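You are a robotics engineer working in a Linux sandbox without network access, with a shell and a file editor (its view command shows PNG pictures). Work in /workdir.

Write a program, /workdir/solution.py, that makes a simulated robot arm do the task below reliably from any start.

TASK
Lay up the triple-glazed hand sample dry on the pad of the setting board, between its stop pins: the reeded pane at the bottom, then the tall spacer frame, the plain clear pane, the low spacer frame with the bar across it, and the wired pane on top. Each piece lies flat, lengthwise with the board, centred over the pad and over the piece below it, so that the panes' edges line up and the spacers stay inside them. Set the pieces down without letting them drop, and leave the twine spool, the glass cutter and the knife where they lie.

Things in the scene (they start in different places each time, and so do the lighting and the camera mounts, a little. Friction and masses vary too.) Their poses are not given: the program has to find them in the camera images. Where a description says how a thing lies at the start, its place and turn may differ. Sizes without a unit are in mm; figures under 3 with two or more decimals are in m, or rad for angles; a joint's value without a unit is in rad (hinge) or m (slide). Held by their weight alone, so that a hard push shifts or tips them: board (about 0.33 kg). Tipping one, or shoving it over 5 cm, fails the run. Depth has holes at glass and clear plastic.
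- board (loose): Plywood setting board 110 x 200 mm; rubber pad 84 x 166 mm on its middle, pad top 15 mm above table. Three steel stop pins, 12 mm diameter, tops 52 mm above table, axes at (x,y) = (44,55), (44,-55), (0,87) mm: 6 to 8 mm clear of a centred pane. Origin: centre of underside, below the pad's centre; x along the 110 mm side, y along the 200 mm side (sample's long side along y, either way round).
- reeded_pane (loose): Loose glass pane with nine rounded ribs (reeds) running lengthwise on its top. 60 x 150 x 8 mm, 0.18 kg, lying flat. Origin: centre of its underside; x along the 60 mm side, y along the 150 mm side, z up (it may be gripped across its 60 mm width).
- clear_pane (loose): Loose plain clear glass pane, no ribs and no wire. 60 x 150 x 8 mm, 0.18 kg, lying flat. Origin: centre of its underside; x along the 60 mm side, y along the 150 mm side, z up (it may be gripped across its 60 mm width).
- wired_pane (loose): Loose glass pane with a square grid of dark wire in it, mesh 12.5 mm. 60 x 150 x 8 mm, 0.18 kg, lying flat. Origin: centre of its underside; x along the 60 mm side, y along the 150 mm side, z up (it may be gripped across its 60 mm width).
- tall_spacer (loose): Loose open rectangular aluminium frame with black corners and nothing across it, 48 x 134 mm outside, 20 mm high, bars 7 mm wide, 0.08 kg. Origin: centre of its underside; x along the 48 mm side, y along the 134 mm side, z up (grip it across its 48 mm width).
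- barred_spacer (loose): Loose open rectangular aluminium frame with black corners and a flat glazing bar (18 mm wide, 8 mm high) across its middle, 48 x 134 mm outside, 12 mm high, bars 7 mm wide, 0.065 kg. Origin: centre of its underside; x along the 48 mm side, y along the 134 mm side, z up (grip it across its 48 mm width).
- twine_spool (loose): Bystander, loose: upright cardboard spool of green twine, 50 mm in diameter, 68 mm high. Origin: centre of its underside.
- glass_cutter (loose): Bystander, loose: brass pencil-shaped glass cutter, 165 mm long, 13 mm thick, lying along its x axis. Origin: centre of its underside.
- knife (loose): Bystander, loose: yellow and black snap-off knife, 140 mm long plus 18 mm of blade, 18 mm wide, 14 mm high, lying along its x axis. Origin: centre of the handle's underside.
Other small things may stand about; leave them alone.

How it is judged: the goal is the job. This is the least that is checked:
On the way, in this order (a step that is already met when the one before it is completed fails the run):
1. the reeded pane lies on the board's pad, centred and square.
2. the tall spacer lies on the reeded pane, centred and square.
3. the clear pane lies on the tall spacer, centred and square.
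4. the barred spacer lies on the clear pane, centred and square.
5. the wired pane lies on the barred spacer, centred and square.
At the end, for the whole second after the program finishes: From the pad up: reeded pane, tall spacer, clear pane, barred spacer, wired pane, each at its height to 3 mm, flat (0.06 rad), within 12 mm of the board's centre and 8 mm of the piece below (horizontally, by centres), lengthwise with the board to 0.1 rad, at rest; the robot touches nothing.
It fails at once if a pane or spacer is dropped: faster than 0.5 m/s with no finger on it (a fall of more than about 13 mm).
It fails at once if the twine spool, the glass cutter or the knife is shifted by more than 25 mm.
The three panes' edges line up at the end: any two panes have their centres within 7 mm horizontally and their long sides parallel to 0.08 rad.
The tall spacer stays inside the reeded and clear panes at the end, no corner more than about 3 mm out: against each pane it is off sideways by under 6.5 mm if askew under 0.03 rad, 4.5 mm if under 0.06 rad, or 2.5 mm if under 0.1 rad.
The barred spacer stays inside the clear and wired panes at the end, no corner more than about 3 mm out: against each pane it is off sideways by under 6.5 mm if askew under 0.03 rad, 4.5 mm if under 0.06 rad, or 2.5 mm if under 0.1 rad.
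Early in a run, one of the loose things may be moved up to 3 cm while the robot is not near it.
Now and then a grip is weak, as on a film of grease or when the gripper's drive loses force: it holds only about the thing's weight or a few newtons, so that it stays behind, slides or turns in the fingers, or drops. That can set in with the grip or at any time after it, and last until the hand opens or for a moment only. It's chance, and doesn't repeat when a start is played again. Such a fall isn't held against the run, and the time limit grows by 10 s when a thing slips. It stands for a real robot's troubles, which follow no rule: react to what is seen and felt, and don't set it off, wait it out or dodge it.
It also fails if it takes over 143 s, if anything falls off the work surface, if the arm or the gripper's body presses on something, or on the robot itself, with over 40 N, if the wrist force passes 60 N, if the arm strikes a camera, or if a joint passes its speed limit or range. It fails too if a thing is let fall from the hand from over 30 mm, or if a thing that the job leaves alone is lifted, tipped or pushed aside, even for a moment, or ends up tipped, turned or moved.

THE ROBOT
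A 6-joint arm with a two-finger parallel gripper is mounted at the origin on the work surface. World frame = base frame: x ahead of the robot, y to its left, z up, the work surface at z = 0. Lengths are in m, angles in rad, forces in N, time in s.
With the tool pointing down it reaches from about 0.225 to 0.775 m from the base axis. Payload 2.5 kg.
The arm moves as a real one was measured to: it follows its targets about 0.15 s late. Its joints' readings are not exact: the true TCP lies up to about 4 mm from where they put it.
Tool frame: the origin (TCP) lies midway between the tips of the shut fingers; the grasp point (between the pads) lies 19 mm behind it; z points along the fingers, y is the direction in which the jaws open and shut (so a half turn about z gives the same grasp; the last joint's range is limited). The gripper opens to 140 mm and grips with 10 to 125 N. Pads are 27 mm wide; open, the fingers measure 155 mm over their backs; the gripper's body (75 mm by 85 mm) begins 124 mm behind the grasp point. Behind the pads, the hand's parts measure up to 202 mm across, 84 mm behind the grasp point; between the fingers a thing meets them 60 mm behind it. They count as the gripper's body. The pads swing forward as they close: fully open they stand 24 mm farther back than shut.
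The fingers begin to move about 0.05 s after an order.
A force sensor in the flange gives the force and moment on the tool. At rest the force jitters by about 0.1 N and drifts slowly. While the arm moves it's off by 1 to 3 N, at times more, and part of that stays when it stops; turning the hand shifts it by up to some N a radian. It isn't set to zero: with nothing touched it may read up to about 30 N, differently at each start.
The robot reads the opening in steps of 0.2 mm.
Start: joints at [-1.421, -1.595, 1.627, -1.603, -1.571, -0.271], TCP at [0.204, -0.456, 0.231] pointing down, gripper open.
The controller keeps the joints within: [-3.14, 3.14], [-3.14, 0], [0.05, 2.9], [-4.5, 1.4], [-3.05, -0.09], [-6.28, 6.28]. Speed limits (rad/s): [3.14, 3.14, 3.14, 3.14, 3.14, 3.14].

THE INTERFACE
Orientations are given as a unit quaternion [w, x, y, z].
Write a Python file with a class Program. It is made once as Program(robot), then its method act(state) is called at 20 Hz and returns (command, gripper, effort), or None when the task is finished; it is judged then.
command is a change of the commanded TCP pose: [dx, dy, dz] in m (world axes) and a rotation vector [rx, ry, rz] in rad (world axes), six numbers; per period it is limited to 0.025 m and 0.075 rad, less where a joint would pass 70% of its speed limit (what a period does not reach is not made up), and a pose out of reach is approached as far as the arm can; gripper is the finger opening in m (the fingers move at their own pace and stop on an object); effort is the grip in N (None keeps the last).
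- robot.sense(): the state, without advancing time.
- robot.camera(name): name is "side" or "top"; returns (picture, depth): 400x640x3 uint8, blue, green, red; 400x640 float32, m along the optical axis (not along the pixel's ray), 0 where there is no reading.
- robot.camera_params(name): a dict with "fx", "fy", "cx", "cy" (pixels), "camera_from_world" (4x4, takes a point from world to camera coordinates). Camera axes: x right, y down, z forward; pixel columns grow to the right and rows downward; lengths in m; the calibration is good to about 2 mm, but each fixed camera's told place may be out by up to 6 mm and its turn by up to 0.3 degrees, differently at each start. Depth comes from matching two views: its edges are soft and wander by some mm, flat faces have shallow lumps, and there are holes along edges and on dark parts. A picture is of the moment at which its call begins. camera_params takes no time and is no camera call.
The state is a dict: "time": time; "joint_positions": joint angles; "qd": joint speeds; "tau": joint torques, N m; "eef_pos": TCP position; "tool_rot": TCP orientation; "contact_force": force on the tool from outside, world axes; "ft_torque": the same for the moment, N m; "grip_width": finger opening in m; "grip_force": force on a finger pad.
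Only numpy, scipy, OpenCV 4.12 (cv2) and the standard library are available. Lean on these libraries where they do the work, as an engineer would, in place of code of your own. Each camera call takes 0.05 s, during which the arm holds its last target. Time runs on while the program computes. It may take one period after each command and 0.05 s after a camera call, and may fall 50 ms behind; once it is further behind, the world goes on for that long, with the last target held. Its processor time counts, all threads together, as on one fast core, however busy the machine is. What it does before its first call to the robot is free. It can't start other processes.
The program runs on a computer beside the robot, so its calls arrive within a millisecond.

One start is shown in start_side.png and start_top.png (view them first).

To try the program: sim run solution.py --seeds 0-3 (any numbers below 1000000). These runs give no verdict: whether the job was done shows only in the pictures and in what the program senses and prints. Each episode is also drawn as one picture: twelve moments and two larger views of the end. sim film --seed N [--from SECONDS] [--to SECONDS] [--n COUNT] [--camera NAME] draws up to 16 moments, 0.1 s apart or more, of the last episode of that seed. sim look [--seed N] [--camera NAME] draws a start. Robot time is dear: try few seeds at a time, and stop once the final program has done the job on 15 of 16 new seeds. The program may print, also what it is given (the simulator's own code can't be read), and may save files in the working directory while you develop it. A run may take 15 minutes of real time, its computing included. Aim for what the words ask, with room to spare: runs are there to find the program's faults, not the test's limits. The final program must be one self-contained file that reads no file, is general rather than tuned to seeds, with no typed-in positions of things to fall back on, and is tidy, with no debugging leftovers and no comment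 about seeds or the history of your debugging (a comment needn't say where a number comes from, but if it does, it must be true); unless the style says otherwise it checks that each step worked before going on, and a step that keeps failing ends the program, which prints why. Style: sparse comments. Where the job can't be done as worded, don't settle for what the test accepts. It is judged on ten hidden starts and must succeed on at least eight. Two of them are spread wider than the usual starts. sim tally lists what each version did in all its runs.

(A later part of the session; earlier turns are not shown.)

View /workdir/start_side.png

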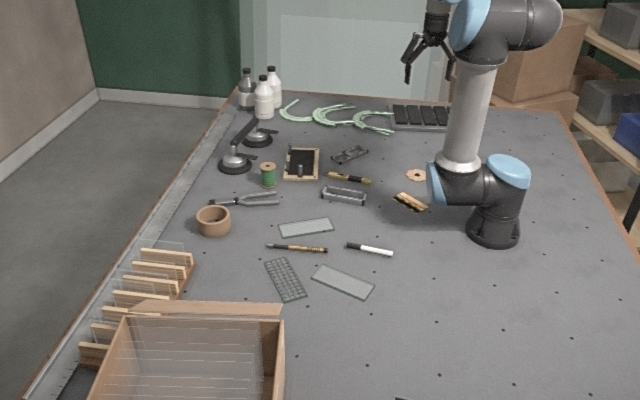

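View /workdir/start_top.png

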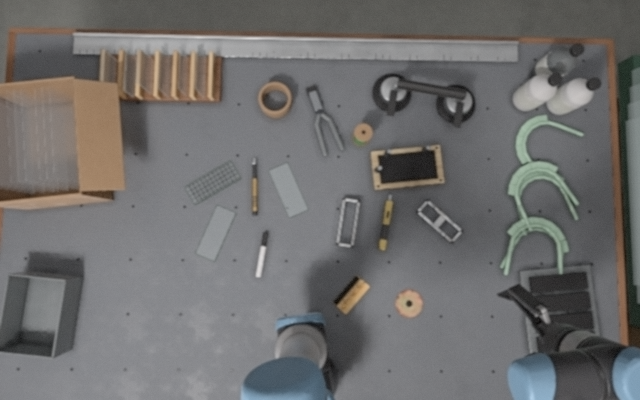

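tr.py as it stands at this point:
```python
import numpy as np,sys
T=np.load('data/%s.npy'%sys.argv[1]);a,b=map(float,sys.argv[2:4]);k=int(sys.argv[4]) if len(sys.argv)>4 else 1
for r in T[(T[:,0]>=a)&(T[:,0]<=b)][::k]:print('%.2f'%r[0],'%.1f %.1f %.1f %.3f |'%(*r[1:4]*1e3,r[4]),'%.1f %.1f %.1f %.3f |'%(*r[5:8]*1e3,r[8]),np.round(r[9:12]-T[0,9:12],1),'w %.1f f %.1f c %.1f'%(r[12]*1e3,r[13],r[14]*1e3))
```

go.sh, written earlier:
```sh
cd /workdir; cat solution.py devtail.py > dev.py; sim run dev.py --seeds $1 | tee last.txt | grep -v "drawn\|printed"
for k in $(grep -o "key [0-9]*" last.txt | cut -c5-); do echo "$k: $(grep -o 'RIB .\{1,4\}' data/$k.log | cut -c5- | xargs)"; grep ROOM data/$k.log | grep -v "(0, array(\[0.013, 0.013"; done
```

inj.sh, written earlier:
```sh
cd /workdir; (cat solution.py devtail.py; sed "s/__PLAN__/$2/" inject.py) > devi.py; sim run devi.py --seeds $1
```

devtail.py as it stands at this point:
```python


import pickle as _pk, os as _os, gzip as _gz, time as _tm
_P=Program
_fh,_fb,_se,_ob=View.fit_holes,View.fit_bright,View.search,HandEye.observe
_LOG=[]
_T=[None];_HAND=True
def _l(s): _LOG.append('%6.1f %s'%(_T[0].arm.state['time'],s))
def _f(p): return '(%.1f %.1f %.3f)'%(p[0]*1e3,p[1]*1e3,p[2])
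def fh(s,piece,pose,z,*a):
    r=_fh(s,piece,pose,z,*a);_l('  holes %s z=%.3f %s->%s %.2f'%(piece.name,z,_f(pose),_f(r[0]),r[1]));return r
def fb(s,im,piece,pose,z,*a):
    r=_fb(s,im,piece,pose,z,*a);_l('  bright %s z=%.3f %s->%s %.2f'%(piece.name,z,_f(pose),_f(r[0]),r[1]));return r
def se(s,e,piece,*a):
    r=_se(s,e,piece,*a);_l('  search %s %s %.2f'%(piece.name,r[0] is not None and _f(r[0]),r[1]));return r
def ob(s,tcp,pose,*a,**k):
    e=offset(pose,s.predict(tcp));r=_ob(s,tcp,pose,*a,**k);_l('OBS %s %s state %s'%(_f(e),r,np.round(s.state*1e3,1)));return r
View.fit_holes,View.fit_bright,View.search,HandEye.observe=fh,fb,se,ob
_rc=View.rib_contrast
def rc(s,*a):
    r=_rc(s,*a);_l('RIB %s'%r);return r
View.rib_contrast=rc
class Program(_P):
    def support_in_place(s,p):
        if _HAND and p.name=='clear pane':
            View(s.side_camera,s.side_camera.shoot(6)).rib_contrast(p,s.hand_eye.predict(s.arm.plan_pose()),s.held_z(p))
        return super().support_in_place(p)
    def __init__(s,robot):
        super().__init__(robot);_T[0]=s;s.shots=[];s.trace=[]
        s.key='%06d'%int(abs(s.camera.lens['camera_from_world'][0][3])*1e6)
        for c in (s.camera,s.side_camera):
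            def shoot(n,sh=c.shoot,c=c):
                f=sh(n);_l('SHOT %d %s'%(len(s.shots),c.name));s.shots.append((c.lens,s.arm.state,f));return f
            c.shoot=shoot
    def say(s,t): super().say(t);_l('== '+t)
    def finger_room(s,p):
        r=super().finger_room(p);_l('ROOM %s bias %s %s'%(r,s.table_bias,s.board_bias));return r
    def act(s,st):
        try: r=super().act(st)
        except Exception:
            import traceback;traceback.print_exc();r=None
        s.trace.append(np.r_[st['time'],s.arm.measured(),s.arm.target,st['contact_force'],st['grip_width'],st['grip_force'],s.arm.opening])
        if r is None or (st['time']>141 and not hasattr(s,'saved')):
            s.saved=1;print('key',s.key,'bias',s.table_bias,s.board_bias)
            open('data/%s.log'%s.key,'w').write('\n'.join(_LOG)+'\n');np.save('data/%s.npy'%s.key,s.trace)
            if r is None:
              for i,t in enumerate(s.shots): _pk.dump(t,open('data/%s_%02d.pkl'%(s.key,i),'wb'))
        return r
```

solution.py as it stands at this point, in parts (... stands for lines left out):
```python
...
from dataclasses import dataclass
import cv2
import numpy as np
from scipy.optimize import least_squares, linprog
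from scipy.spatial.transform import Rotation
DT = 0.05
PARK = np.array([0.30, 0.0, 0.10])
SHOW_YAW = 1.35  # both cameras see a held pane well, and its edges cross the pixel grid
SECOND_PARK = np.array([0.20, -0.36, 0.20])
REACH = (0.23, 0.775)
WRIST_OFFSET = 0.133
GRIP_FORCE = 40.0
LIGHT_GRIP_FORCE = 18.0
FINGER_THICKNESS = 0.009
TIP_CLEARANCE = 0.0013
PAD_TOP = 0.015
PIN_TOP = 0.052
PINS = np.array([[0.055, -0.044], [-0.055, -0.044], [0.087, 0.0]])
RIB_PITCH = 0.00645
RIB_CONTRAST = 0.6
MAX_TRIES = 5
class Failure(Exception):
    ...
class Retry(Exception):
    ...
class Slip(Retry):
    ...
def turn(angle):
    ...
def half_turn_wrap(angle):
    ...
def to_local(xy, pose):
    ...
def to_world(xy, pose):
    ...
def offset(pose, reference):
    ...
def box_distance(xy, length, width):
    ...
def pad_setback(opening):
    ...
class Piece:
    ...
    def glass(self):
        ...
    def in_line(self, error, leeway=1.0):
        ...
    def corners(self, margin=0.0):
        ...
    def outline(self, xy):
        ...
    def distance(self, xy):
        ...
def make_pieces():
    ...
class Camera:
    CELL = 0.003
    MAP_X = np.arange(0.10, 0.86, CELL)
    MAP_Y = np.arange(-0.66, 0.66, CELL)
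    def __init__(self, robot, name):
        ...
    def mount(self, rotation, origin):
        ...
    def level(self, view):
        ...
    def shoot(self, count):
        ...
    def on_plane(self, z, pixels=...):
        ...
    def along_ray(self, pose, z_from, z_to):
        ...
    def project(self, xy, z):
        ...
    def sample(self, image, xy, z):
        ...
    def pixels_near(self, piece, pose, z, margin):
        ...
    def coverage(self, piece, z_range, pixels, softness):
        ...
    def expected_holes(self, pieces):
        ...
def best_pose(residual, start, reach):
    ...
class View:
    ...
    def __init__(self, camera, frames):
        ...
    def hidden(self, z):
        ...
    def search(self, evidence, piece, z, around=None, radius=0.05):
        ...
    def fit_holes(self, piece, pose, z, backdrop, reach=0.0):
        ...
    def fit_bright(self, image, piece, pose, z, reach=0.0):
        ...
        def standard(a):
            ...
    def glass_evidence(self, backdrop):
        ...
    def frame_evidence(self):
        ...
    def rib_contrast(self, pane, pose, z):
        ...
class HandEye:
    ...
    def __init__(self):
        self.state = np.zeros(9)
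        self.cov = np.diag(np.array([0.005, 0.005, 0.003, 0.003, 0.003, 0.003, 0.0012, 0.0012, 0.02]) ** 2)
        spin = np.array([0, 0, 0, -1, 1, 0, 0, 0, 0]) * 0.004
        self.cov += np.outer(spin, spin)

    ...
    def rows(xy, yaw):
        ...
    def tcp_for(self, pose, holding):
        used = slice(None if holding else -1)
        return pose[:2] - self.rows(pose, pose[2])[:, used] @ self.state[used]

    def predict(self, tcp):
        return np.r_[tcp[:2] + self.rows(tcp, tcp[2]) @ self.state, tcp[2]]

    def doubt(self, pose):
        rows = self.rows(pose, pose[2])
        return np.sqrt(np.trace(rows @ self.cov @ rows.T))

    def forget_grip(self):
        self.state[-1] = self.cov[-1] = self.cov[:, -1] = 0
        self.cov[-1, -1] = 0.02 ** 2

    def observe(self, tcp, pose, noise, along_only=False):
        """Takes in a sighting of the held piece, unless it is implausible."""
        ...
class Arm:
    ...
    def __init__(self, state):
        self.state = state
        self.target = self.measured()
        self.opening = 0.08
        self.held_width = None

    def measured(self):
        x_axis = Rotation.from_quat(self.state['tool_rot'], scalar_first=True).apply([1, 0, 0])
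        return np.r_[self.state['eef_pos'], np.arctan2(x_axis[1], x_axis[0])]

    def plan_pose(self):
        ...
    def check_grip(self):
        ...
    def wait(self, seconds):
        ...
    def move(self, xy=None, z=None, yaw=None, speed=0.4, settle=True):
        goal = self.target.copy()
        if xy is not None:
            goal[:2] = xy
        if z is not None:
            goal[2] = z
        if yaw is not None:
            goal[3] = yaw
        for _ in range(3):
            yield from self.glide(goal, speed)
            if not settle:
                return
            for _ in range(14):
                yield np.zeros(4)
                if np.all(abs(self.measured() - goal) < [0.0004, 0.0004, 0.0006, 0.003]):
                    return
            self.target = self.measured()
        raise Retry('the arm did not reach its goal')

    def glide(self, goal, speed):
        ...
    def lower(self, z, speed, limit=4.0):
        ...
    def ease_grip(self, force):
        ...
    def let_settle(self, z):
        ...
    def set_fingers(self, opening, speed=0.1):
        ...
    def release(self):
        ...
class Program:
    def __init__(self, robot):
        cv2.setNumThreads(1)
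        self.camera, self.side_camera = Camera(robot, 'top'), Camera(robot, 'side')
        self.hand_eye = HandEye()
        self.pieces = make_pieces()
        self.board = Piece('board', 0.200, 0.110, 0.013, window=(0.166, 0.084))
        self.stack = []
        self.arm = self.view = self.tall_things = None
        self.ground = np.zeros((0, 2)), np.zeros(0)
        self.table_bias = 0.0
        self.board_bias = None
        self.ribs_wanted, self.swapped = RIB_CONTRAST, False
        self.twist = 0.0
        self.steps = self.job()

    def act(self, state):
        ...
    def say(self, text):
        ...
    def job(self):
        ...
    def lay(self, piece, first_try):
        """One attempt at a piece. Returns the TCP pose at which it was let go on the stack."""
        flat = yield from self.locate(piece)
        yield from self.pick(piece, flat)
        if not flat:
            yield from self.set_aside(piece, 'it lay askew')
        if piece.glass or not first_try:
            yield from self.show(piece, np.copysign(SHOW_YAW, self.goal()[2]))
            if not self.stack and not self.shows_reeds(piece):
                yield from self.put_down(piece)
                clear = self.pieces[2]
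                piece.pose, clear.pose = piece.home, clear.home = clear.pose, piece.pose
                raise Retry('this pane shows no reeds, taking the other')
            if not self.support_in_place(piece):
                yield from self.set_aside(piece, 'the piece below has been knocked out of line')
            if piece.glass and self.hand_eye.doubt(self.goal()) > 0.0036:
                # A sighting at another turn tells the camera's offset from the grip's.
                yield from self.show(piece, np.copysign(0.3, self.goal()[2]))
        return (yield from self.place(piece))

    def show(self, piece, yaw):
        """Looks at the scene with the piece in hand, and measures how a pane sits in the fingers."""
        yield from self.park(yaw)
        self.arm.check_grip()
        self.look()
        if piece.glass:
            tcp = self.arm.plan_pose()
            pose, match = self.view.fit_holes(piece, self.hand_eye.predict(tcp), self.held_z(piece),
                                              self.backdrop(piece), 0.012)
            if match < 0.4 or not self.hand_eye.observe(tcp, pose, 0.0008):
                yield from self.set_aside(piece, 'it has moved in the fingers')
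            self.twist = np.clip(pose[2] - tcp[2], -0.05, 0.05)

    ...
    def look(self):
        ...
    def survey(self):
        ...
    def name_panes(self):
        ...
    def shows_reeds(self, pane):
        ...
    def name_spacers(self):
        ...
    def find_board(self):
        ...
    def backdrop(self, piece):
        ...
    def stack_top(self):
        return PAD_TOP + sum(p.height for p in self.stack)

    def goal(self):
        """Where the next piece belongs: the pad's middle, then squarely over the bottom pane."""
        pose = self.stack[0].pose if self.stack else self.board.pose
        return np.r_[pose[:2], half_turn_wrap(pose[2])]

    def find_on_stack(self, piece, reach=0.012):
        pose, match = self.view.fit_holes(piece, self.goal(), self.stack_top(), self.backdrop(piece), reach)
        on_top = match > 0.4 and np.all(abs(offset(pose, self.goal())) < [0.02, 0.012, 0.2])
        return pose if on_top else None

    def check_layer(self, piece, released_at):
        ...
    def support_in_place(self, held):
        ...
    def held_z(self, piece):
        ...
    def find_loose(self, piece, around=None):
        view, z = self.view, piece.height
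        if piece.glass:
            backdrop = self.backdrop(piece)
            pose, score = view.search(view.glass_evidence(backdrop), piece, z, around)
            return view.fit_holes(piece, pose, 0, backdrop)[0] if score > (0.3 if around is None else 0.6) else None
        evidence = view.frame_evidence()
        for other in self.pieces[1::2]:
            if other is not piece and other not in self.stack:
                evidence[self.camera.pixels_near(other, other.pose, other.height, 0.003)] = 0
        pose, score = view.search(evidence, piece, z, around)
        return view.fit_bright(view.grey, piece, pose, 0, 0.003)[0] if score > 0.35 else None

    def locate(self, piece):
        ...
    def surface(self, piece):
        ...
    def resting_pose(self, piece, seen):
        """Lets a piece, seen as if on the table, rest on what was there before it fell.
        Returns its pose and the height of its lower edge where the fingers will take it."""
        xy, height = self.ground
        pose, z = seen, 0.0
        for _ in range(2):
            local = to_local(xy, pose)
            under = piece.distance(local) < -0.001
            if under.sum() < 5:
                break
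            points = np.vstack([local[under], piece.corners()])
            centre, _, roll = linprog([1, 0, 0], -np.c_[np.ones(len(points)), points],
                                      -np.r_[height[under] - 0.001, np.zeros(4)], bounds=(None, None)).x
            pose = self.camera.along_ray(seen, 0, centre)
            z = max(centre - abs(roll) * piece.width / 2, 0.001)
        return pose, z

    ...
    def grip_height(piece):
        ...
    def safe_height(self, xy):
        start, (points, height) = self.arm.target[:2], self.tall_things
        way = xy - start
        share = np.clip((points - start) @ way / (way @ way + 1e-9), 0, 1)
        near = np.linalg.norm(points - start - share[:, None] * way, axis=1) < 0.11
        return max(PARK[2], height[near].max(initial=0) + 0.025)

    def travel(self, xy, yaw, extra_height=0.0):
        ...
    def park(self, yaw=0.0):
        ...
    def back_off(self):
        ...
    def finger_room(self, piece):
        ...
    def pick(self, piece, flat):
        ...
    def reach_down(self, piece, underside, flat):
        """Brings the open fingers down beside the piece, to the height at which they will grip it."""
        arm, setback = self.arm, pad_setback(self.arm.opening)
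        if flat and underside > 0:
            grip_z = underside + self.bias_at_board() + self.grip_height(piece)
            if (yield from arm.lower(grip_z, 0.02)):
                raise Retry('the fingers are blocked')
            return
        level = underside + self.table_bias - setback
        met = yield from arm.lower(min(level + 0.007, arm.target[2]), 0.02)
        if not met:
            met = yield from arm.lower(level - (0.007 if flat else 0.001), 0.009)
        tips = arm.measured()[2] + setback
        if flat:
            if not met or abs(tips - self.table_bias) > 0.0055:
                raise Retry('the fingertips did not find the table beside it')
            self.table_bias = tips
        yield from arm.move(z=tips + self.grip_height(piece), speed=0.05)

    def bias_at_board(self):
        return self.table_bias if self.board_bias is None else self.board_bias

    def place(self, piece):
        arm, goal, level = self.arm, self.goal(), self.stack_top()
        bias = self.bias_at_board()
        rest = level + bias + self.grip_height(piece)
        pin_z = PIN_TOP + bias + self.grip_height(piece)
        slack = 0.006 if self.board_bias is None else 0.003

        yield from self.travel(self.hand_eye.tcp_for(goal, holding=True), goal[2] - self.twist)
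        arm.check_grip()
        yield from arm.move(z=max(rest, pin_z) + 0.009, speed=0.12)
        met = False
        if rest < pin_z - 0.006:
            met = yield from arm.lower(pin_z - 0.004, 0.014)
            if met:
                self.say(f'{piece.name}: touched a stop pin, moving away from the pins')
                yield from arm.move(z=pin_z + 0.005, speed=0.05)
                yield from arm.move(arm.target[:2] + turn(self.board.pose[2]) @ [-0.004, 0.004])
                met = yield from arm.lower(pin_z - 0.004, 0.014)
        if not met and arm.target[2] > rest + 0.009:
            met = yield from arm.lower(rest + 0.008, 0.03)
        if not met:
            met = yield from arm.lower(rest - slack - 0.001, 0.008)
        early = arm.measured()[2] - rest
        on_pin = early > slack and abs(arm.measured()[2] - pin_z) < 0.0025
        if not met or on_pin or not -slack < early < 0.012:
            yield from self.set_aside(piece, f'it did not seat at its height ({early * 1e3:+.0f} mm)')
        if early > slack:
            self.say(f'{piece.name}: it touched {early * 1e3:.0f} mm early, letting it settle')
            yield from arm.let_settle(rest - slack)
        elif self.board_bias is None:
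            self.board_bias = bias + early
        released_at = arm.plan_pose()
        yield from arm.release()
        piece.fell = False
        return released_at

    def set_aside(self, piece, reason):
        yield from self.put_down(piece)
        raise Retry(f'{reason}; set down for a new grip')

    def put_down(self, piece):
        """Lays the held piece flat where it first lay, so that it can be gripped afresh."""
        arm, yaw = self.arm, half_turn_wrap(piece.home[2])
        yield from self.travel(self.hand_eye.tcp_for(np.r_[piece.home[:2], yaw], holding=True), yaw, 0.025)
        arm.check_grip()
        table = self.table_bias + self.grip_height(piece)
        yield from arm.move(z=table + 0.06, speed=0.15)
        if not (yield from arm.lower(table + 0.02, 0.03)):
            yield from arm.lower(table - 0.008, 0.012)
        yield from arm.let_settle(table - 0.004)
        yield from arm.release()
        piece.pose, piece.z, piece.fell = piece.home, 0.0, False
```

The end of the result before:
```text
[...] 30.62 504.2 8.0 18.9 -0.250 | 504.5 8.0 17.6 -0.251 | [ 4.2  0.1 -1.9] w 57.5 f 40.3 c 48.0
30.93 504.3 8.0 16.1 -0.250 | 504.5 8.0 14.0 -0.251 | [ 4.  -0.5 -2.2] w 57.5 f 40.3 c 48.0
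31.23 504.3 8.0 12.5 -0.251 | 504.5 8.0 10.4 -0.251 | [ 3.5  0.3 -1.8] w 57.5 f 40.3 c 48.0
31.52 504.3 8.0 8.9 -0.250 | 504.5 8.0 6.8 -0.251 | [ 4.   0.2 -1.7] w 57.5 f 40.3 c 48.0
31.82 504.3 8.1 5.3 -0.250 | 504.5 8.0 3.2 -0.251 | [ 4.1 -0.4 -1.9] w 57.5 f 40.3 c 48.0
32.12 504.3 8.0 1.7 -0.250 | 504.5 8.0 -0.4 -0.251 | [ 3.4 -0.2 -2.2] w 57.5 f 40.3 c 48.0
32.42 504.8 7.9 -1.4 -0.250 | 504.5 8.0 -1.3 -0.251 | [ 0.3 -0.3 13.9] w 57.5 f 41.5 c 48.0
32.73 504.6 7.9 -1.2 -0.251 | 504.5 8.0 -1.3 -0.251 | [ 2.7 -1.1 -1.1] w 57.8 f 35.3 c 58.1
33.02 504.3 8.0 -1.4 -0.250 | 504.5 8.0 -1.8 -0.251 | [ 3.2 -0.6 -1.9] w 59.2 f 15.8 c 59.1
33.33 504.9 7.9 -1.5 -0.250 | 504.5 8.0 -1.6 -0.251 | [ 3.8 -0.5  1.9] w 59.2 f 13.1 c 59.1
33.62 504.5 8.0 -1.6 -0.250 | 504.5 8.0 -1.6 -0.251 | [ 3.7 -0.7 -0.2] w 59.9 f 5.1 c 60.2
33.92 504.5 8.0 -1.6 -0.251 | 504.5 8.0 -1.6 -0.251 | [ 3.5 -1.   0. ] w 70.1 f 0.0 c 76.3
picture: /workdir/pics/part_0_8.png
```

```bash
cd /workdir; python3 - <<'E'
s=open('solution.py').read()
a="            under = piece.distance(local) < -0.001\n"
assert a in s
s=s.replace(a,"            # Tall things look wider than they are, so they must lie further in to count.\n            under = (piece.distance(local) < -0.001) & (piece.outline(local) < -0.001 - 0.1 * height)\n")
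open('solution.py','w').write(s)
E
rm -f data/0*_*.pkl; bash inj.sh 9 "{0:-0.09,1:0.15}";  bash inj.sh 10 "{2:0.14}"
```

```text
seed 9: stopped at 153.01 s: out of time (153.01 s, 2.92 s of it while the program computed)
  peaks (forces smoothed over 0.04 s; joint_speed as a share of its limit): {'wrist_N': 30.67, 'joint_speed': 0.52}
  printed:
      11.7 s  INJECT
      12.2 s  reeded pane: it slipped out of the fingers
      34.3 s  reeded pane out of line: +3.6 mm along, +1.8 mm across, -0.005 rad
      51.0 s  reeded pane in place: +0.2 mm along, -0.0 mm across, -0.004 rad
      60.2 s  INJECT
      60.9 s  tall spacer: it slipped out of the fingers
      80.7 s  tall spacer: it lay askew; set down for a new grip
     107.1 s  tall spacer: it did not seat at its height (-3 mm); set down for a new grip
     133.5 s  tall spacer: it did not seat at its height (-3 mm); set down for a new grip
    key 000498 bias 0.000269070257933518 0.004817329047524346
seed 9 drawn, picture: /workdir/pics/film_16_9.png
1 run
seed 10: stopped at 153.01 s: out of time (153.01 s, 2.13 s of it while the program computed)
  peaks (forces smoothed over 0.04 s; joint_speed as a share of its limit): {'wrist_N': 19.57, 'joint_speed': 0.56}
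  printed:
      21.2 s  reeded pane in place: -0.4 mm along, +2.3 mm across, +0.001 rad
      41.0 s  tall spacer out of line: -9.6 mm along, +0.3 mm across, -0.017 rad
      57.7 s  tall spacer in place: -0.2 mm along, +0.1 mm across, +0.003 rad
      67.6 s  INJECT
      68.2 s  clear pane: it slipped out of the fingers
      87.5 s  clear pane: the piece below has been knocked out of line; set down for a new grip
     108.0 s  tall spacer: it lay askew; set down for a new grip
     132.4 s  tall spacer in place: -0.3 mm along, +0.0 mm across, +0.000 rad
    key 035872 bias 0.0002001676812733496 0.0010442380485340807
     144.9 s  clear pane: it touched 5 mm early, letting it settle
     149.4 s  clear pane in place: -0.8 mm along, -0.0 mm across, +0.001 rad
seed 10 drawn, picture: /workdir/pics/film_17_10.png
1 run
```

```bash
cd /workdir; grep -v "search\|board" data/035872.log | awk '$1>20' | grep -v "wired\|barred"; echo; grep -v "search\|board" data/000498.log | awk '$1>10 && $1<90' | grep -v "wired\|barred\|clear"; python3 tr.py 035872 28 38.5 5;  sim film --seed 10 --from 67.5 --to 108 --n 16 --camera top
```

View /workdir/pics/film_17_10.png

```text
  21.2 SHOT 7 top
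  21.2   holes reeded pane z=0.015 (494.9 -441.8 1.427)->(492.5 -441.8 1.428) 0.99
  21.2 OBS (-0.5 2.3 -0.018) True state [ 0.7 -0.8 -0.8  4.9 -4.8 -1.   0.6  0.6  1.4]
  21.2 == reeded pane in place: -0.4 mm along, +2.3 mm across, +0.001 rad
  21.2   holes clear pane z=0.000 (367.0 -267.0 1.047)->(366.2 -267.7 1.018) 0.99
  21.2   holes tall spacer z=0.023 (492.5 -441.8 1.428)->(505.1 -461.3 1.443) -5.05
  21.2   bright tall spacer z=0.000 (484.0 384.0 -1.484)->(480.7 384.0 -1.477) 0.81
  21.2 ROOM (0, array([0.013, 0.013])) bias 0.0003687358660480287 0.0010442380485340807
  28.9 OBS (0.1 -0.2 0.000) True state [ 0.7 -0.9 -0.8  4.9 -4.8 -1.   0.6  0.6  0.1]
  41.0 SHOT 8 top
  41.0   holes tall spacer z=0.023 (492.5 -441.8 1.428)->(490.9 -451.2 1.411) 0.93
  41.0 OBS (-9.4 0.3 -0.017) True state [-0.2 -5.5 -0.7  4.8 -4.7 -1.   0.5  0.6 -4.6]
  41.0 == tall spacer out of line: -9.6 mm along, +0.3 mm across, -0.017 rad
  41.0   holes clear pane z=0.000 (367.0 -267.0 1.047)->(366.2 -267.7 1.018) 0.99
  41.0   holes tall spacer z=0.023 (492.5 -441.8 1.428)->(490.9 -451.2 1.411) 0.93
  41.0 ROOM (0, array([0.013, 0.013])) bias 0.0002939805231094092 0.0010442380485340807
  46.0 OBS (0.2 0.2 -0.000) True state [-0.2 -5.5 -0.7  4.8 -4.7 -1.   0.5  0.6  0.2]
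  48.9 SHOT 9 top
  48.9   holes reeded pane z=0.015 (492.5 -441.8 1.428)->(492.5 -441.8 1.427) 0.99
  57.7 SHOT 10 top
  57.7   holes tall spacer z=0.023 (492.5 -441.8 1.428)->(492.4 -442.0 1.431) 0.94
  57.7 OBS (-0.1 0.2 0.003) True state [-0.2 -5.5 -0.7  4.8 -4.7 -1.   0.5  0.6  0.1]
  57.7 == tall spacer in place: -0.2 mm along, +0.1 mm across, +0.003 rad
  57.7   holes clear pane z=0.043 (492.5 -441.8 1.428)->(490.7 -431.2 1.431) -15.64
  57.7   holes clear pane z=0.000 (367.0 -267.0 1.047)->(366.2 -267.7 1.018) 0.99
  57.7 ROOM (0, array([0.013, 0.013])) bias 0.0002939805231094092 0.0010442380485340807
  63.5 OBS (0.2 0.5 0.000) True state [-0.2 -5.5 -0.7  4.8 -4.7 -1.   0.5  0.6  0.2]
  66.0 SHOT 11 top
  66.0   holes clear pane z=0.101 (300.5 -3.9 1.350)->(300.6 -4.6 1.347) 0.98
  66.0 OBS (-0.6 -0.2 -0.003) True state [-0.1 -5.5 -0.8  5.1 -5.  -1.1  0.5  0.5 -0.1]
  66.0 SHOT 12 side
  66.0   holes clear pane z=0.101 (300.5 -4.4 1.350)->(299.7 0.8 1.351) 0.95
  66.0 RIB 0.0
  66.0   holes tall spacer z=0.023 (492.4 -442.0 1.431)->(492.4 -442.0 1.431) 0.94
  67.6 == INJECT
  68.2 == clear pane: it slipped out of the fingers
  70.3 SHOT 13 top
  70.3   holes clear pane z=0.043 (492.5 -441.8 1.428)->(491.1 -430.9 1.430) 0.34
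  70.3   holes clear pane z=0.043 (492.5 -441.8 1.428)->(491.1 -430.9 1.430) 0.34
  70.3   holes clear pane z=0.000 (352.0 -402.0 0.960)->(350.1 -403.7 0.922) 0.99
  70.3 ROOM (0, array([0.013, 0.013])) bias 0.0002403856476932576 0.0010442380485340807
  76.5 OBS (0.2 0.4 0.000) True state [-0.1 -5.5 -0.8  5.1 -5.  -1.1  0.5  0.5  0.2]
  79.3 SHOT 14 top
  79.3   holes clear pane z=0.101 (300.5 -4.1 1.350)->(300.8 -4.0 1.346) 0.98
  79.3 OBS (0.1 -0.3 -0.003) True state [-0.1 -5.5 -0.8  5.2 -5.  -1.1  0.5  0.5  0.2]
  79.3 SHOT 15 side
  79.3   holes clear pane z=0.101 (300.6 -4.0 1.350)->(299.7 1.2 1.352) 0.95
  79.3 RIB 0.0
  79.3   holes tall spacer z=0.023 (492.4 -442.0 1.431)->(509.0 -445.6 1.422) 0.90
  87.5 == clear pane: the piece below has been knocked out of line; set down for a new grip
  89.9 SHOT 16 top
  89.9   holes clear pane z=0.000 (367.0 -267.0 1.047)->(366.1 -267.4 1.016) 0.99
  89.9   holes tall spacer z=0.023 (492.5 -441.8 1.428)->(509.0 -445.6 1.422) 0.91
  89.9   bright tall spacer z=0.000 (508.0 -450.0 1.396)->(514.7 -458.3 1.500) 0.52
  89.9 ROOM (0, array([0.013, 0.013])) bias 0.00022305195059561973 0.0010442380485340807
  97.8 OBS (0.2 -0.0 0.000) True state [-0.1 -5.5 -0.8  5.2 -5.  -1.1  0.5  0.5  0.2]
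 108.0 == tall spacer: it lay askew; set down for a new grip
 111.5 SHOT 17 top
 111.5   holes tall spacer z=0.023 (494.8 -442.5 1.432)->(508.3 -461.6 1.450) -5.05
 111.5   holes clear pane z=0.000 (367.0 -267.0 1.047)->(366.1 -267.4 1.016) 0.99
 111.5   holes tall spacer z=0.023 (494.8 -442.5 1.432)->(508.3 -461.6 1.450) -5.05
 111.5   bright tall spacer z=0.000 (481.0 387.0 -1.571)->(479.6 386.5 -1.547) 0.78
 111.5 ROOM (0, array([0.013, 0.013])) bias 0.00022305195059561973 0.0010442380485340807
 118.9 OBS (0.1 -0.3 0.000) True state [-0.1 -5.5 -0.8  5.2 -5.  -1.1  0.5  0.5  0.1]
 123.3 SHOT 18 top
 123.3   holes reeded pane z=0.015 (494.8 -442.5 1.432)->(494.8 -442.6 1.435) 0.99
 132.4 SHOT 19 top
 132.4   holes tall spacer z=0.023 (494.8 -442.5 1.432)->(494.7 -442.7 1.432) 0.94
 132.4 OBS (-0.1 0.1 0.000) True state [-0.1 -5.5 -0.8  5.2 -5.  -1.1  0.5  0.4  0.1]
 132.4 == tall spacer in place: -0.3 mm along, +0.0 mm across, +0.000 rad
 132.4   holes clear pane z=0.043 (494.8 -442.5 1.432)->(492.9 -432.3 1.435) -15.63
 132.4   holes clear pane z=0.000 (367.0 -267.0 1.047)->(366.1 -267.4 1.016) 0.99
 132.4 ROOM (0, array([0.013, 0.013])) bias 0.0002713884639751196 0.0010442380485340807
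 138.0 OBS (0.2 0.5 0.000) True state [-0.1 -5.5 -0.8  5.2 -5.  -1.1  0.5  0.4  0.2]
 140.5 SHOT 20 top
 140.5   holes clear pane z=0.101 (300.6 -4.1 1.350)->(300.9 -4.3 1.329) 0.98
 140.5 OBS (-0.2 -0.3 -0.021) True state [-0.  -5.5 -0.9  5.4 -5.1 -1.1  0.5  0.4  0.1]
 140.5 SHOT 21 side
 140.5   holes clear pane z=0.101 (300.7 -4.2 1.350)->(299.4 8.6 1.325) 0.93
 140.5 RIB 0.0
 140.5   holes tall spacer z=0.023 (494.7 -442.7 1.432)->(494.7 -442.8 1.432) 0.94

  11.7 == INJECT
  12.2 == reeded pane: it slipped out of the fingers
  13.8 SHOT 5 top
  13.8   holes reeded pane z=0.015 (572.3 360.1 -1.464)->(591.6 381.5 -1.504) -33.70
  13.8   bright tall spacer z=0.000 (616.0 -261.0 -1.222)->(616.1 -261.6 -1.222) 0.53
  13.8   holes reeded pane z=0.015 (572.3 360.1 -1.464)->(591.6 381.5 -1.504) -33.70
  16.6 SHOT 6 top
  16.6   holes reeded pane z=0.000 (307.0 3.0 -1.396)->(307.7 2.9 -1.369) 0.99
  18.1 ROOM (0, array([0.013, 0.013])) bias 0.0003562068862954879 None
  23.5 OBS (-0.1 -0.0 0.000) True state [-0.   0.   0.   0.  -0.  -0.  -0.   0.  -0.1]
  25.1 SHOT 7 top
  25.1   holes reeded pane z=0.101 (300.2 0.2 -1.351)->(307.0 0.8 -1.367) 0.98
  25.1 OBS (0.9 6.7 -0.016) True state [ 6.   1.4 -0.4  0.1 -0.2  0.   0.3  0.1  0.5]
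  25.1 SHOT 8 side
  25.1   holes reeded pane z=0.101 (306.8 1.1 -1.351)->(307.4 2.1 -1.338) 0.93
  25.1 RIB 1.4700143907818786
  34.3 SHOT 9 top
  34.3   holes reeded pane z=0.015 (572.3 360.0 -1.464)->(574.4 356.7 -1.469) 0.99
  34.3 OBS (3.7 1.7 -0.022) True state [ 6.2  0.9  0.1  4.8 -5.5 -2.   0.   0.9  2.2]
  34.3 == reeded pane out of line: +3.6 mm along, +1.8 mm across, -0.005 rad
  34.3   bright tall spacer z=0.000 (616.0 -261.0 -1.222)->(616.1 -261.6 -1.222) 0.53
  34.3   holes reeded pane z=0.015 (572.3 360.0 -1.464)->(574.4 356.7 -1.469) 0.99
  34.3 ROOM (0, array([0.013, 0.013])) bias 0.00034448683423325514 0.004817329047524346
  39.0 OBS (0.0 -0.2 -0.000) True state [ 6.2  0.9  0.1  4.8 -5.5 -2.   0.   0.9  0. ]
  41.7 SHOT 10 top
  41.7   holes reeded pane z=0.101 (306.5 3.3 -1.351)->(306.6 3.3 -1.365) 0.98
  41.7 OBS (-0.0 0.1 -0.014) True state [ 6.2  0.9  0.1  4.7 -5.5 -2.   0.   1.   0. ]
  51.0 SHOT 11 top
  51.0   holes reeded pane z=0.015 (572.4 360.2 -1.464)->(572.4 360.0 -1.468) 0.99
  51.0 OBS (0.3 0.0 -0.018) True state [ 6.2  0.9  0.1  4.8 -5.7 -2.1  0.   1.   0.2]
  51.0 == reeded pane in place: +0.2 mm along, -0.0 mm across, -0.004 rad
  51.0   holes tall spacer z=0.023 (572.4 360.0 -1.468)->(585.3 378.3 -1.447) -5.60
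  51.0   bright tall spacer z=0.000 (616.0 -261.0 -1.222)->(616.1 -261.6 -1.221) 0.53
  51.0 ROOM (0, array([0.013, 0.013])) bias 0.00034448683423325514 0.004817329047524346
  57.5 OBS (-0.3 -0.1 0.000) True state [ 6.2  0.9  0.1  4.8 -5.7 -2.1  0.   1.  -0.2]
  60.2 == INJECT
  60.9 == tall spacer: it slipped out of the fingers
  63.2 SHOT 12 top
  63.2   holes tall spacer z=0.023 (572.4 360.0 -1.468)->(573.2 334.0 -1.420) 0.51
  63.2   holes tall spacer z=0.023 (572.4 360.0 -1.468)->(573.2 334.0 -1.420) 0.51
  63.2   bright tall spacer z=0.000 (580.0 315.0 -1.396)->(578.0 319.2 -1.565) 0.31
  63.2 ROOM (0, array([0.00635925, 0.013     ])) bias 0.0002581836696111915 0.004817329047524346
  71.3 OBS (0.1 3.0 -0.000) True state [ 6.2  0.9  0.1  4.8 -5.7 -2.1  0.   1.   0.1]
  80.7 == tall spacer: it lay askew; set down for a new grip
  83.2 SHOT 13 top
  83.2   holes tall spacer z=0.023 (572.4 360.0 -1.468)->(585.6 378.6 -1.455) -5.60
  83.2   holes tall spacer z=0.023 (572.4 360.0 -1.468)->(585.6 378.6 -1.455) -5.60
  83.2   bright tall spacer z=0.000 (616.0 -261.0 -1.134)->(615.0 -261.5 -1.127) 0.59
  83.2 ROOM (0, array([0.013, 0.013])) bias 0.0002581836696111915 0.004817329047524346
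  89.7 OBS (-0.2 -0.1 0.000) True state [ 6.2  0.9  0.1  4.8 -5.7 -2.1  0.   1.  -0.2]
28.01 478.1 385.2 -4.8 -1.477 | 478.2 385.2 -1.0 -1.477 | [-0.4  0.3  0.2] w 74.0 f 0.0 c 74.0
28.26 478.2 385.2 0.1 -1.477 | 478.2 385.2 1.1 -1.477 | [0.3 0.1 0.3] w 74.0 f 0.0 c 74.0
28.51 478.2 385.2 1.0 -1.477 | 478.2 385.2 1.1 -1.477 | [ 0.1  0.8 -0. ] w 59.2 f 0.0 c 49.0
28.76 478.4 385.3 1.4 -1.477 | 478.2 385.2 1.1 -1.477 | [-0.3  0.7  2.9] w 46.2 f 40.9 c 36.0
29.01 478.4 385.3 1.5 -1.477 | 478.2 385.2 3.7 -1.477 | [0.3 1.1 1. ] w 46.2 f 40.8 c 36.0
29.26 478.0 385.1 6.7 -1.477 | 478.2 385.2 12.9 -1.477 | [ 0.1  1.  -1. ] w 46.2 f 40.5 c 36.0
29.51 478.0 385.1 13.3 -1.477 | 478.2 385.2 27.1 -1.477 | [ 0.1  0.9 -1.3] w 46.2 f 40.5 c 36.0
29.76 478.0 385.1 41.3 -1.477 | 478.2 385.2 83.2 -1.477 | [-1.  -0.8 -1.7] w 46.2 f 40.5 c 36.0
30.01 478.5 385.3 97.5 -1.477 | 478.2 385.2 139.3 -1.477 | [-0.8 -0.1  0.1] w 46.2 f 40.5 c 36.0
30.26 478.6 385.4 144.9 -1.477 | 478.2 385.2 153.4 -1.477 | [ 0.4 -0.   0.3] w 46.2 f 40.5 c 36.0
30.51 478.2 382.0 153.0 -1.464 | 478.8 352.8 153.4 -1.363 | [-0.3  2.7 -0.8] w 46.2 f 40.5 c 36.0
30.76 479.6 331.9 153.4 -1.288 | 480.3 273.9 153.4 -1.086 | [-0.4  1.4 -0.3] w 46.2 f 40.5 c 36.0
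31.01 481.4 253.9 153.6 -1.016 | 481.8 194.4 153.4 -0.806 | [-0.5 -0.5 -1. ] w 46.2 f 40.5 c 36.0
31.26 482.9 174.6 153.5 -0.737 | 483.3 114.9 153.4 -0.527 | [ 0.5 -1.5 -1. ] w 46.2 f 40.5 c 36.0
31.51 484.4 95.2 153.4 -0.458 | 484.8 35.4 153.4 -0.248 | [-1.5 -2.3 -0.4] w 46.2 f 40.4 c 36.0
31.76 485.9 15.8 153.4 -0.179 | 486.4 -44.1 153.4 0.032 | [ 0.  -0.7 -1.2] w 46.2 f 40.4 c 36.0
32.01 487.5 -63.6 153.3 0.100 | 487.9 -123.5 153.4 0.311 | [ 0.7 -1.4 -1.8] w 46.2 f 40.4 c 36.0
32.26 489.0 -142.9 153.4 0.380 | 489.4 -203.0 153.4 0.590 | [ 0.9 -2.  -1.9] w 46.2 f 40.4 c 36.0
32.51 490.5 -222.4 153.5 0.659 | 490.9 -282.5 153.4 0.869 | [ 1.1 -1.2 -0.8] w 46.2 f 40.4 c 36.0
32.76 492.0 -301.9 153.5 0.938 | 492.5 -362.0 153.4 1.149 | [ 1.1 -1.4 -1.6] w 46.2 f 40.4 c 36.0
33.01 493.5 -381.3 153.6 1.217 | 493.8 -432.4 153.4 1.396 | [ 2.3 -2.4 -1.2] w 46.2 f 40.4 c 36.0
33.26 493.8 -435.1 153.1 1.403 | 494.0 -441.5 153.4 1.428 | [ 1.9 -2.4 -0.6] w 46.2 f 40.4 c 36.0
33.51 493.9 -441.3 153.2 1.427 | 494.0 -441.5 153.1 1.428 | [ 1.9 -1.4 -1.3] w 46.2 f 40.4 c 36.0
33.76 494.0 -441.5 150.6 1.428 | 494.0 -441.5 136.4 1.428 | [ 2.6 -1.6 -0.1] w 46.2 f 40.4 c 36.0
34.01 494.1 -441.5 129.1 1.428 | 494.0 -441.5 108.1 1.428 | [ 2.8 -1.3 -0.7] w 46.2 f 40.4 c 36.0
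34.26 494.0 -441.5 101.0 1.428 | 494.0 -441.5 79.8 1.428 | [ 2.7 -1.6 -0.4] w 46.2 f 40.4 c 36.0
34.51 493.9 -441.4 73.8 1.428 | 494.0 -441.5 63.0 1.428 | [ 2.7 -1.7 -1.3] w 46.2 f 40.4 c 36.0
34.76 493.9 -441.4 63.3 1.428 | 494.0 -441.5 62.1 1.428 | [ 2.7 -1.4 -0.4] w 46.2 f 40.4 c 36.0
35.01 493.9 -441.5 61.1 1.428 | 494.0 -441.5 58.6 1.428 | [ 2.3 -1.6  0.3] w 46.2 f 40.4 c 36.0
35.26 493.9 -441.5 57.7 1.428 | 494.0 -441.5 55.1 1.428 | [ 2.3 -1.6 -0.6] w 46.2 f 40.4 c 36.0
35.51 493.9 -441.4 54.2 1.428 | 494.0 -441.5 51.6 1.428 | [ 2.6 -1.3 -0.1] w 46.2 f 40.4 c 36.0
35.76 493.9 -441.4 50.7 1.428 | 494.0 -441.5 48.3 1.428 | [ 2.5 -1.5 -0.7] w 46.2 f 40.4 c 36.0
36.01 494.0 -441.5 46.3 1.428 | 494.0 -441.5 40.8 1.428 | [ 2.5 -1.8 -0.6] w 46.2 f 40.4 c 36.0
36.26 493.9 -441.5 38.9 1.428 | 494.0 -441.5 33.3 1.428 | [ 1.6 -2.   0.1] w 46.2 f 40.4 c 36.0
36.51 493.9 -441.4 33.2 1.428 | 494.0 -441.5 32.0 1.428 | [ 1.7 -2.2 -0.7] w 46.2 f 40.4 c 36.0
36.76 493.9 -441.5 31.4 1.428 | 494.0 -441.5 30.0 1.428 | [ 2.7 -2.1  0. ] w 46.2 f 40.4 c 36.0
37.01 493.9 -441.5 29.4 1.428 | 494.0 -441.5 28.0 1.428 | [ 2.3 -2.   0.4] w 46.2 f 40.4 c 36.0
37.26 493.9 -441.5 27.4 1.428 | 494.0 -441.5 26.0 1.428 | [ 2.1 -1.2  0.2] w 46.2 f 40.4 c 36.0
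37.51 493.9 -441.5 25.5 1.428 | 494.0 -441.5 24.0 1.428 | [ 2.3 -1.5 -0.3] w 46.2 f 40.4 c 36.0
37.76 494.2 -441.8 24.5 1.428 | 494.0 -441.5 24.5 1.428 | [ 2.  -1.1  3. ] w 46.2 f 40.8 c 36.0
38.01 494.0 -441.5 24.5 1.428 | 494.0 -441.5 24.5 1.428 | [ 2.2 -1.  -0.5] w 50.8 f 0.0 c 61.2
38.26 493.9 -441.5 24.5 1.428 | 494.0 -441.5 24.5 1.428 | [ 1.7 -1.1 -0.3] w 62.2 f 0.0 c 62.2
picture: /workdir/pics/part_1_10.png
```

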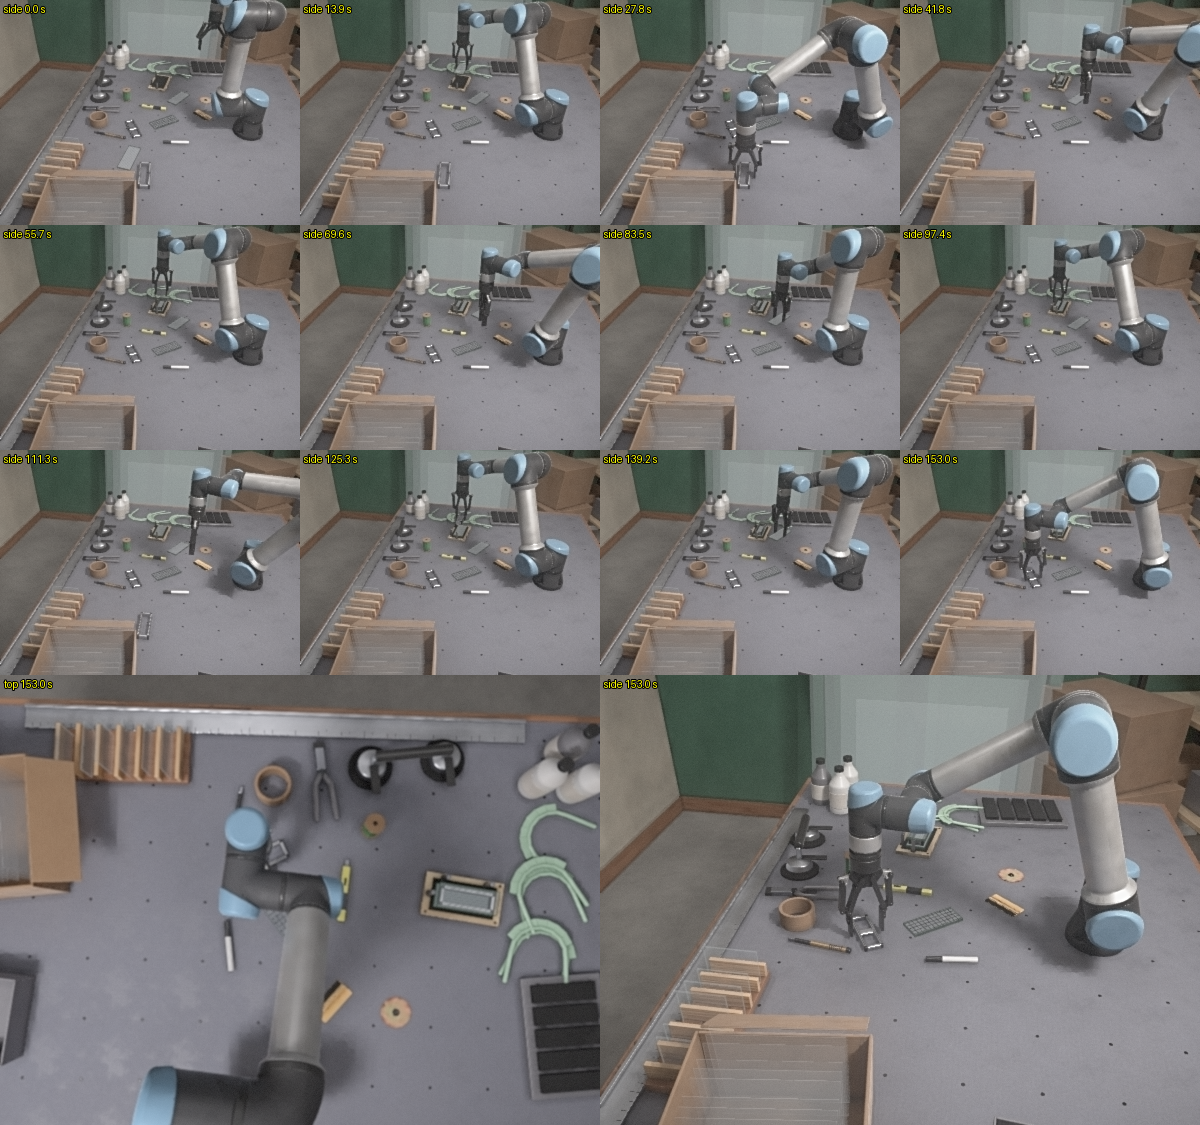

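```bash
cd /workdir; python3 - <<'E'
s=open('solution.py').read()
def rep(a,b):
    global s
    assert s.count(a)==1,a
    s=s.replace(a,b)
def cut(a,b,new):
    global s
    i=s.index(a);j=s.index(b,i);s=s[:i]+new+s[j:]
cut("    def doubt(","    def forget_grip","")
rep("""        return np.r_[self.state['eef_pos'], np.arctan2(x_axis[1], x_axis[0])]
""","""        yaw = np.arctan2(x_axis[1], x_axis[0])
        return np.r_[self.state['eef_pos'], self.target[3] + (yaw - self.target[3] + np.pi) % (2 * np.pi) - np.pi]

    def nearest_yaw(self, direction):
        return self.target[3] + half_turn_wrap(direction - self.target[3])
""")
rep("        self.target = self.measured()\n        self.opening","        self.target = np.zeros(4)\n        self.target = self.measured()\n        self.opening")
cut("        flat = yield from self.locate(piece)","    def show(self",'''        flat = yield from self.locate(piece)
        clear_of_stack = np.linalg.norm((piece.pose - self.goal())[:2]) > 0.14
        if piece.fell and clear_of_stack and not self.support_in_place(piece):
            raise Retry('its fall has knocked the stack out of line')
        yield from self.pick(piece, flat)
        if not flat:
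            yield from self.set_aside(piece, 'it lay askew')
        side = np.copysign(1, self.arm.target[3])
        if not self.stack and first_try:
            # Sightings at two turns of the hand tell the camera's offset from the grip's.
            yield from self.show(piece, side * 0.3)
        if piece.glass or not first_try:
            yield from self.show(piece, side * SHOW_YAW)
            if not self.stack and not self.shows_reeds(piece):
                yield from self.put_down(piece)
                clear = self.pieces[2]
                piece.pose, clear.pose = piece.home, clear.home = clear.pose, piece.pose
                raise Retry('this pane shows no reeds, taking the other')
            if not self.support_in_place(piece):
                yield from self.set_aside(piece, 'the piece below has been knocked out of line')
        return (yield from self.place(piece))

''')
rep("if not self.stack and first_try:","if not self.hand_eye.calibrated:")
rep("            yield from self.show(piece, side * 0.3)\n","            yield from self.show(piece, side * 0.3)\n            self.hand_eye.calibrated = True\n")
rep("        self.state = np.zeros(9)\n","        self.calibrated = False\n        self.state = np.zeros(9)\n")
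rep("""        pose = self.stack[0].pose if self.stack else self.board.pose
        return np.r_[pose[:2], half_turn_wrap(pose[2])]""","""        return self.stack[0].pose if self.stack else self.board.pose""")
rep("""        on_top = match > 0.4 and np.all(abs(offset(pose, self.goal())) < [0.02, 0.012, 0.2])
        return pose if on_top else None""","""        window = [0.035, 0.022, 0.4] if match > 0.8 else [0.02, 0.012, 0.2]
        return pose if match > 0.4 and np.all(abs(offset(pose, self.goal())) < window) else None""")
rep("def find_on_stack(self, piece, reach=0.012):","def find_on_stack(self, piece):")
rep("self.backdrop(piece), reach)","self.backdrop(piece), 0.015)")
rep("""        return view.fit_bright(view.grey, piece, pose, 0, 0.003)[0] if score > 0.35 else None
""","""        if score < 0.35:
            return None
        fine = view.fit_bright(view.grey, piece, pose, 0, 0.003)[0]
        return fine if np.all(abs(offset(fine, pose)) < [0.006, 0.006, 0.085]) else pose
""")
rep("axis=1) < 0.11","axis=1) < 0.095")
cut("    def bias_at_board","    def set_aside",'''    def place(self, piece):
        arm, goal = self.arm, self.goal()
        rest = self.stack_top() + self.table_bias + self.grip_height(piece)
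        pin_z = PIN_TOP + self.table_bias + self.grip_height(piece)
        yaw = arm.nearest_yaw(goal[2] - self.twist)
        yield from self.travel(self.hand_eye.tcp_for(np.r_[goal[:2], yaw], holding=True), yaw)
        arm.check_grip()
        yield from arm.move(z=max(rest, pin_z) + 0.01, speed=0.12)
        met = False
        if rest < pin_z - 0.012:
            met = yield from arm.lower(pin_z - 0.004, 0.014)
            if met:
                self.say(f'{piece.name}: touched a stop pin, moving away from the pins')
                yield from arm.move(z=arm.target[2] + 0.005, speed=0.05)
                yield from arm.move(arm.target[:2] + turn(self.board.pose[2]) @ [-0.004, 0.004])
                met = yield from arm.lower(pin_z - 0.004, 0.014)
        if not met:
            met = yield from arm.lower(rest + 0.009, 0.03 if rest < pin_z - 0.012 else 0.014)
        if not met:
            met = yield from arm.lower(rest - 0.006, 0.009)
        early = arm.measured()[2] - rest
        on_pin = early > 0.005 and abs(arm.measured()[2] - pin_z) < 0.0025
        if not met or on_pin or early > 0.012:
            yield from self.set_aside(piece, f'it did not seat at its height ({early * 1e3:+.0f} mm)')
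        released_at = arm.plan_pose()
        if early > 0.0025:
            self.say(f'{piece.name}: it touched {early * 1e3:.0f} mm early, letting it settle')
            yield from arm.let_settle(rest - 0.003)
            released_at = None
        yield from arm.release()
        piece.fell = False
        return released_at

''')
rep("underside + self.bias_at_board() + self.grip_height(piece)","underside + self.table_bias + self.grip_height(piece) + 0.0005")
rep("        self.board_bias = None\n","")
rep("arm, yaw = self.arm, half_turn_wrap(piece.home[2])","arm, yaw = self.arm, self.arm.nearest_yaw(piece.home[2])")
open('solution.py','w').write(s)
E
sed -i 's/s.table_bias,s.board_bias/s.table_bias,0/' devtail.py; rm -f data/0*_*.pkl;  bash go.sh 9-14
```

```text
seed 9: ran (103.24 s, 1.34 s of it while the program computed)
  peaks (forces smoothed over 0.04 s; joint_speed as a share of its limit): {'wrist_N': 18.88, 'joint_speed': 0.55}
      23.2 s  reeded pane out of line: -3.0 mm along, -1.8 mm across, -0.000 rad
      40.2 s  reeded pane in place: -0.0 mm along, -0.0 mm across, +0.003 rad
      57.2 s  tall spacer in place: -0.7 mm along, +0.1 mm across, +0.004 rad
      72.7 s  clear pane in place: -0.4 mm along, +0.1 mm across, +0.002 rad
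      86.2 s  barred spacer in place: +1.6 mm along, -0.1 mm across, -0.009 rad
     101.8 s  wired pane in place: +0.0 mm along, -0.3 mm across, +0.002 rad
     101.8 s  the sample is laid up
    key 000498 bias 0.0002543074488261642 0
seed 10: ran (87.52 s, 1.27 s of it while the program computed)
  peaks (forces smoothed over 0.04 s; joint_speed as a share of its limit): {'wrist_N': 22.61, 'joint_speed': 0.52}
      22.8 s  reeded pane in place: -0.6 mm along, +2.3 mm across, +0.001 rad
      40.5 s  tall spacer in place: +0.8 mm along, +0.2 mm across, +0.002 rad
      56.8 s  clear pane in place: -0.7 mm along, +0.2 mm across, +0.007 rad
      67.9 s  barred spacer: it touched 4 mm early, letting it settle
      71.8 s  barred spacer in place: -0.1 mm along, +0.0 mm across, -0.021 rad
      86.0 s  wired pane in place: -0.7 mm along, -0.2 mm across, +0.005 rad
      86.0 s  the sample is laid up
    key 035872 bias 0.00028483086105700155 0
seed 11: ran (83.8 s, 1.25 s of it while the program computed)
  peaks (forces smoothed over 0.04 s; joint_speed as a share of its limit): {'wrist_N': 19.89, 'joint_speed': 0.53}
      18.3 s  reeded pane: it touched 5 mm early, letting it settle
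      22.3 s  reeded pane in place: -0.4 mm along, +1.0 mm across, -0.001 rad
      38.0 s  tall spacer in place: +0.1 mm along, +0.5 mm across, -0.003 rad
      53.9 s  clear pane in place: -0.4 mm along, -0.1 mm across, +0.003 rad
      67.6 s  barred spacer in place: +1.2 mm along, -0.2 mm across, -0.016 rad
      82.3 s  wired pane in place: -0.1 mm along, -0.4 mm across, +0.005 rad
      82.3 s  the sample is laid up
    key 004132 bias 0.0003935469986166718 0
seed 12: ran (88.01 s, 1.11 s of it while the program computed)
  peaks (forces smoothed over 0.04 s; joint_speed as a share of its limit): {'wrist_N': 18.33, 'joint_speed': 0.56}
      21.4 s  reeded pane in place: +1.0 mm along, +1.3 mm across, +0.002 rad
      37.8 s  tall spacer in place: -1.8 mm along, +0.1 mm across, -0.021 rad
      56.0 s  clear pane in place: +1.0 mm along, +0.1 mm across, -0.002 rad
      68.9 s  barred spacer in place: +0.7 mm along, -0.0 mm across, -0.006 rad
      86.6 s  wired pane in place: -0.7 mm along, -0.1 mm across, +0.005 rad
      86.6 s  the sample is laid up
    key 019310 bias 0.0003459851686156406 0
seed 13: ran (85.65 s, 1.2 s of it while the program computed)
  peaks (forces smoothed over 0.04 s; joint_speed as a share of its limit): {'wrist_N': 21.6, 'joint_speed': 0.52}
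      24.0 s  reeded pane in place: -1.1 mm along, +0.9 mm across, -0.001 rad
      40.0 s  tall spacer in place: +0.8 mm along, +0.2 mm across, -0.015 rad
      55.5 s  clear pane in place: -0.8 mm along, +0.3 mm across, +0.004 rad
      69.5 s  barred spacer in place: -2.0 mm along, -0.1 mm across, +0.010 rad
      84.2 s  wired pane in place: +0.1 mm along, -0.3 mm across, +0.004 rad
      84.2 s  the sample is laid up
    key 002319 bias 0.00018137269112601835 0
seed 14: ran (85.53 s, 1.23 s of it while the program computed)
  peaks (forces smoothed over 0.04 s; joint_speed as a share of its limit): {'wrist_N': 17.07, 'joint_speed': 0.52}
      22.1 s  reeded pane in place: -0.0 mm along, +0.3 mm across, -0.002 rad
      37.7 s  tall spacer in place: -0.1 mm along, +0.1 mm across, -0.016 rad
      54.0 s  clear pane in place: +0.1 mm along, -0.0 mm across, +0.000 rad
      68.2 s  barred spacer in place: +1.6 mm along, -0.2 mm across, -0.013 rad
      84.1 s  wired pane in place: -0.3 mm along, -0.4 mm across, +0.006 rad
      84.1 s  the sample is laid up
    key 027685 bias 0.0003998838334316624 0
6 run
000498: 0.34 0.0 1.59 0.0
035872: 2.37 0.0 2.32 0.0
004132: 0.0 0.92 3.34 0.0
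019310: 1.90 0.0 3.27 0.0
002319: 0.74 0.05 1.87 0.0
027685: 0.99 0.0 2.47 0.0
```

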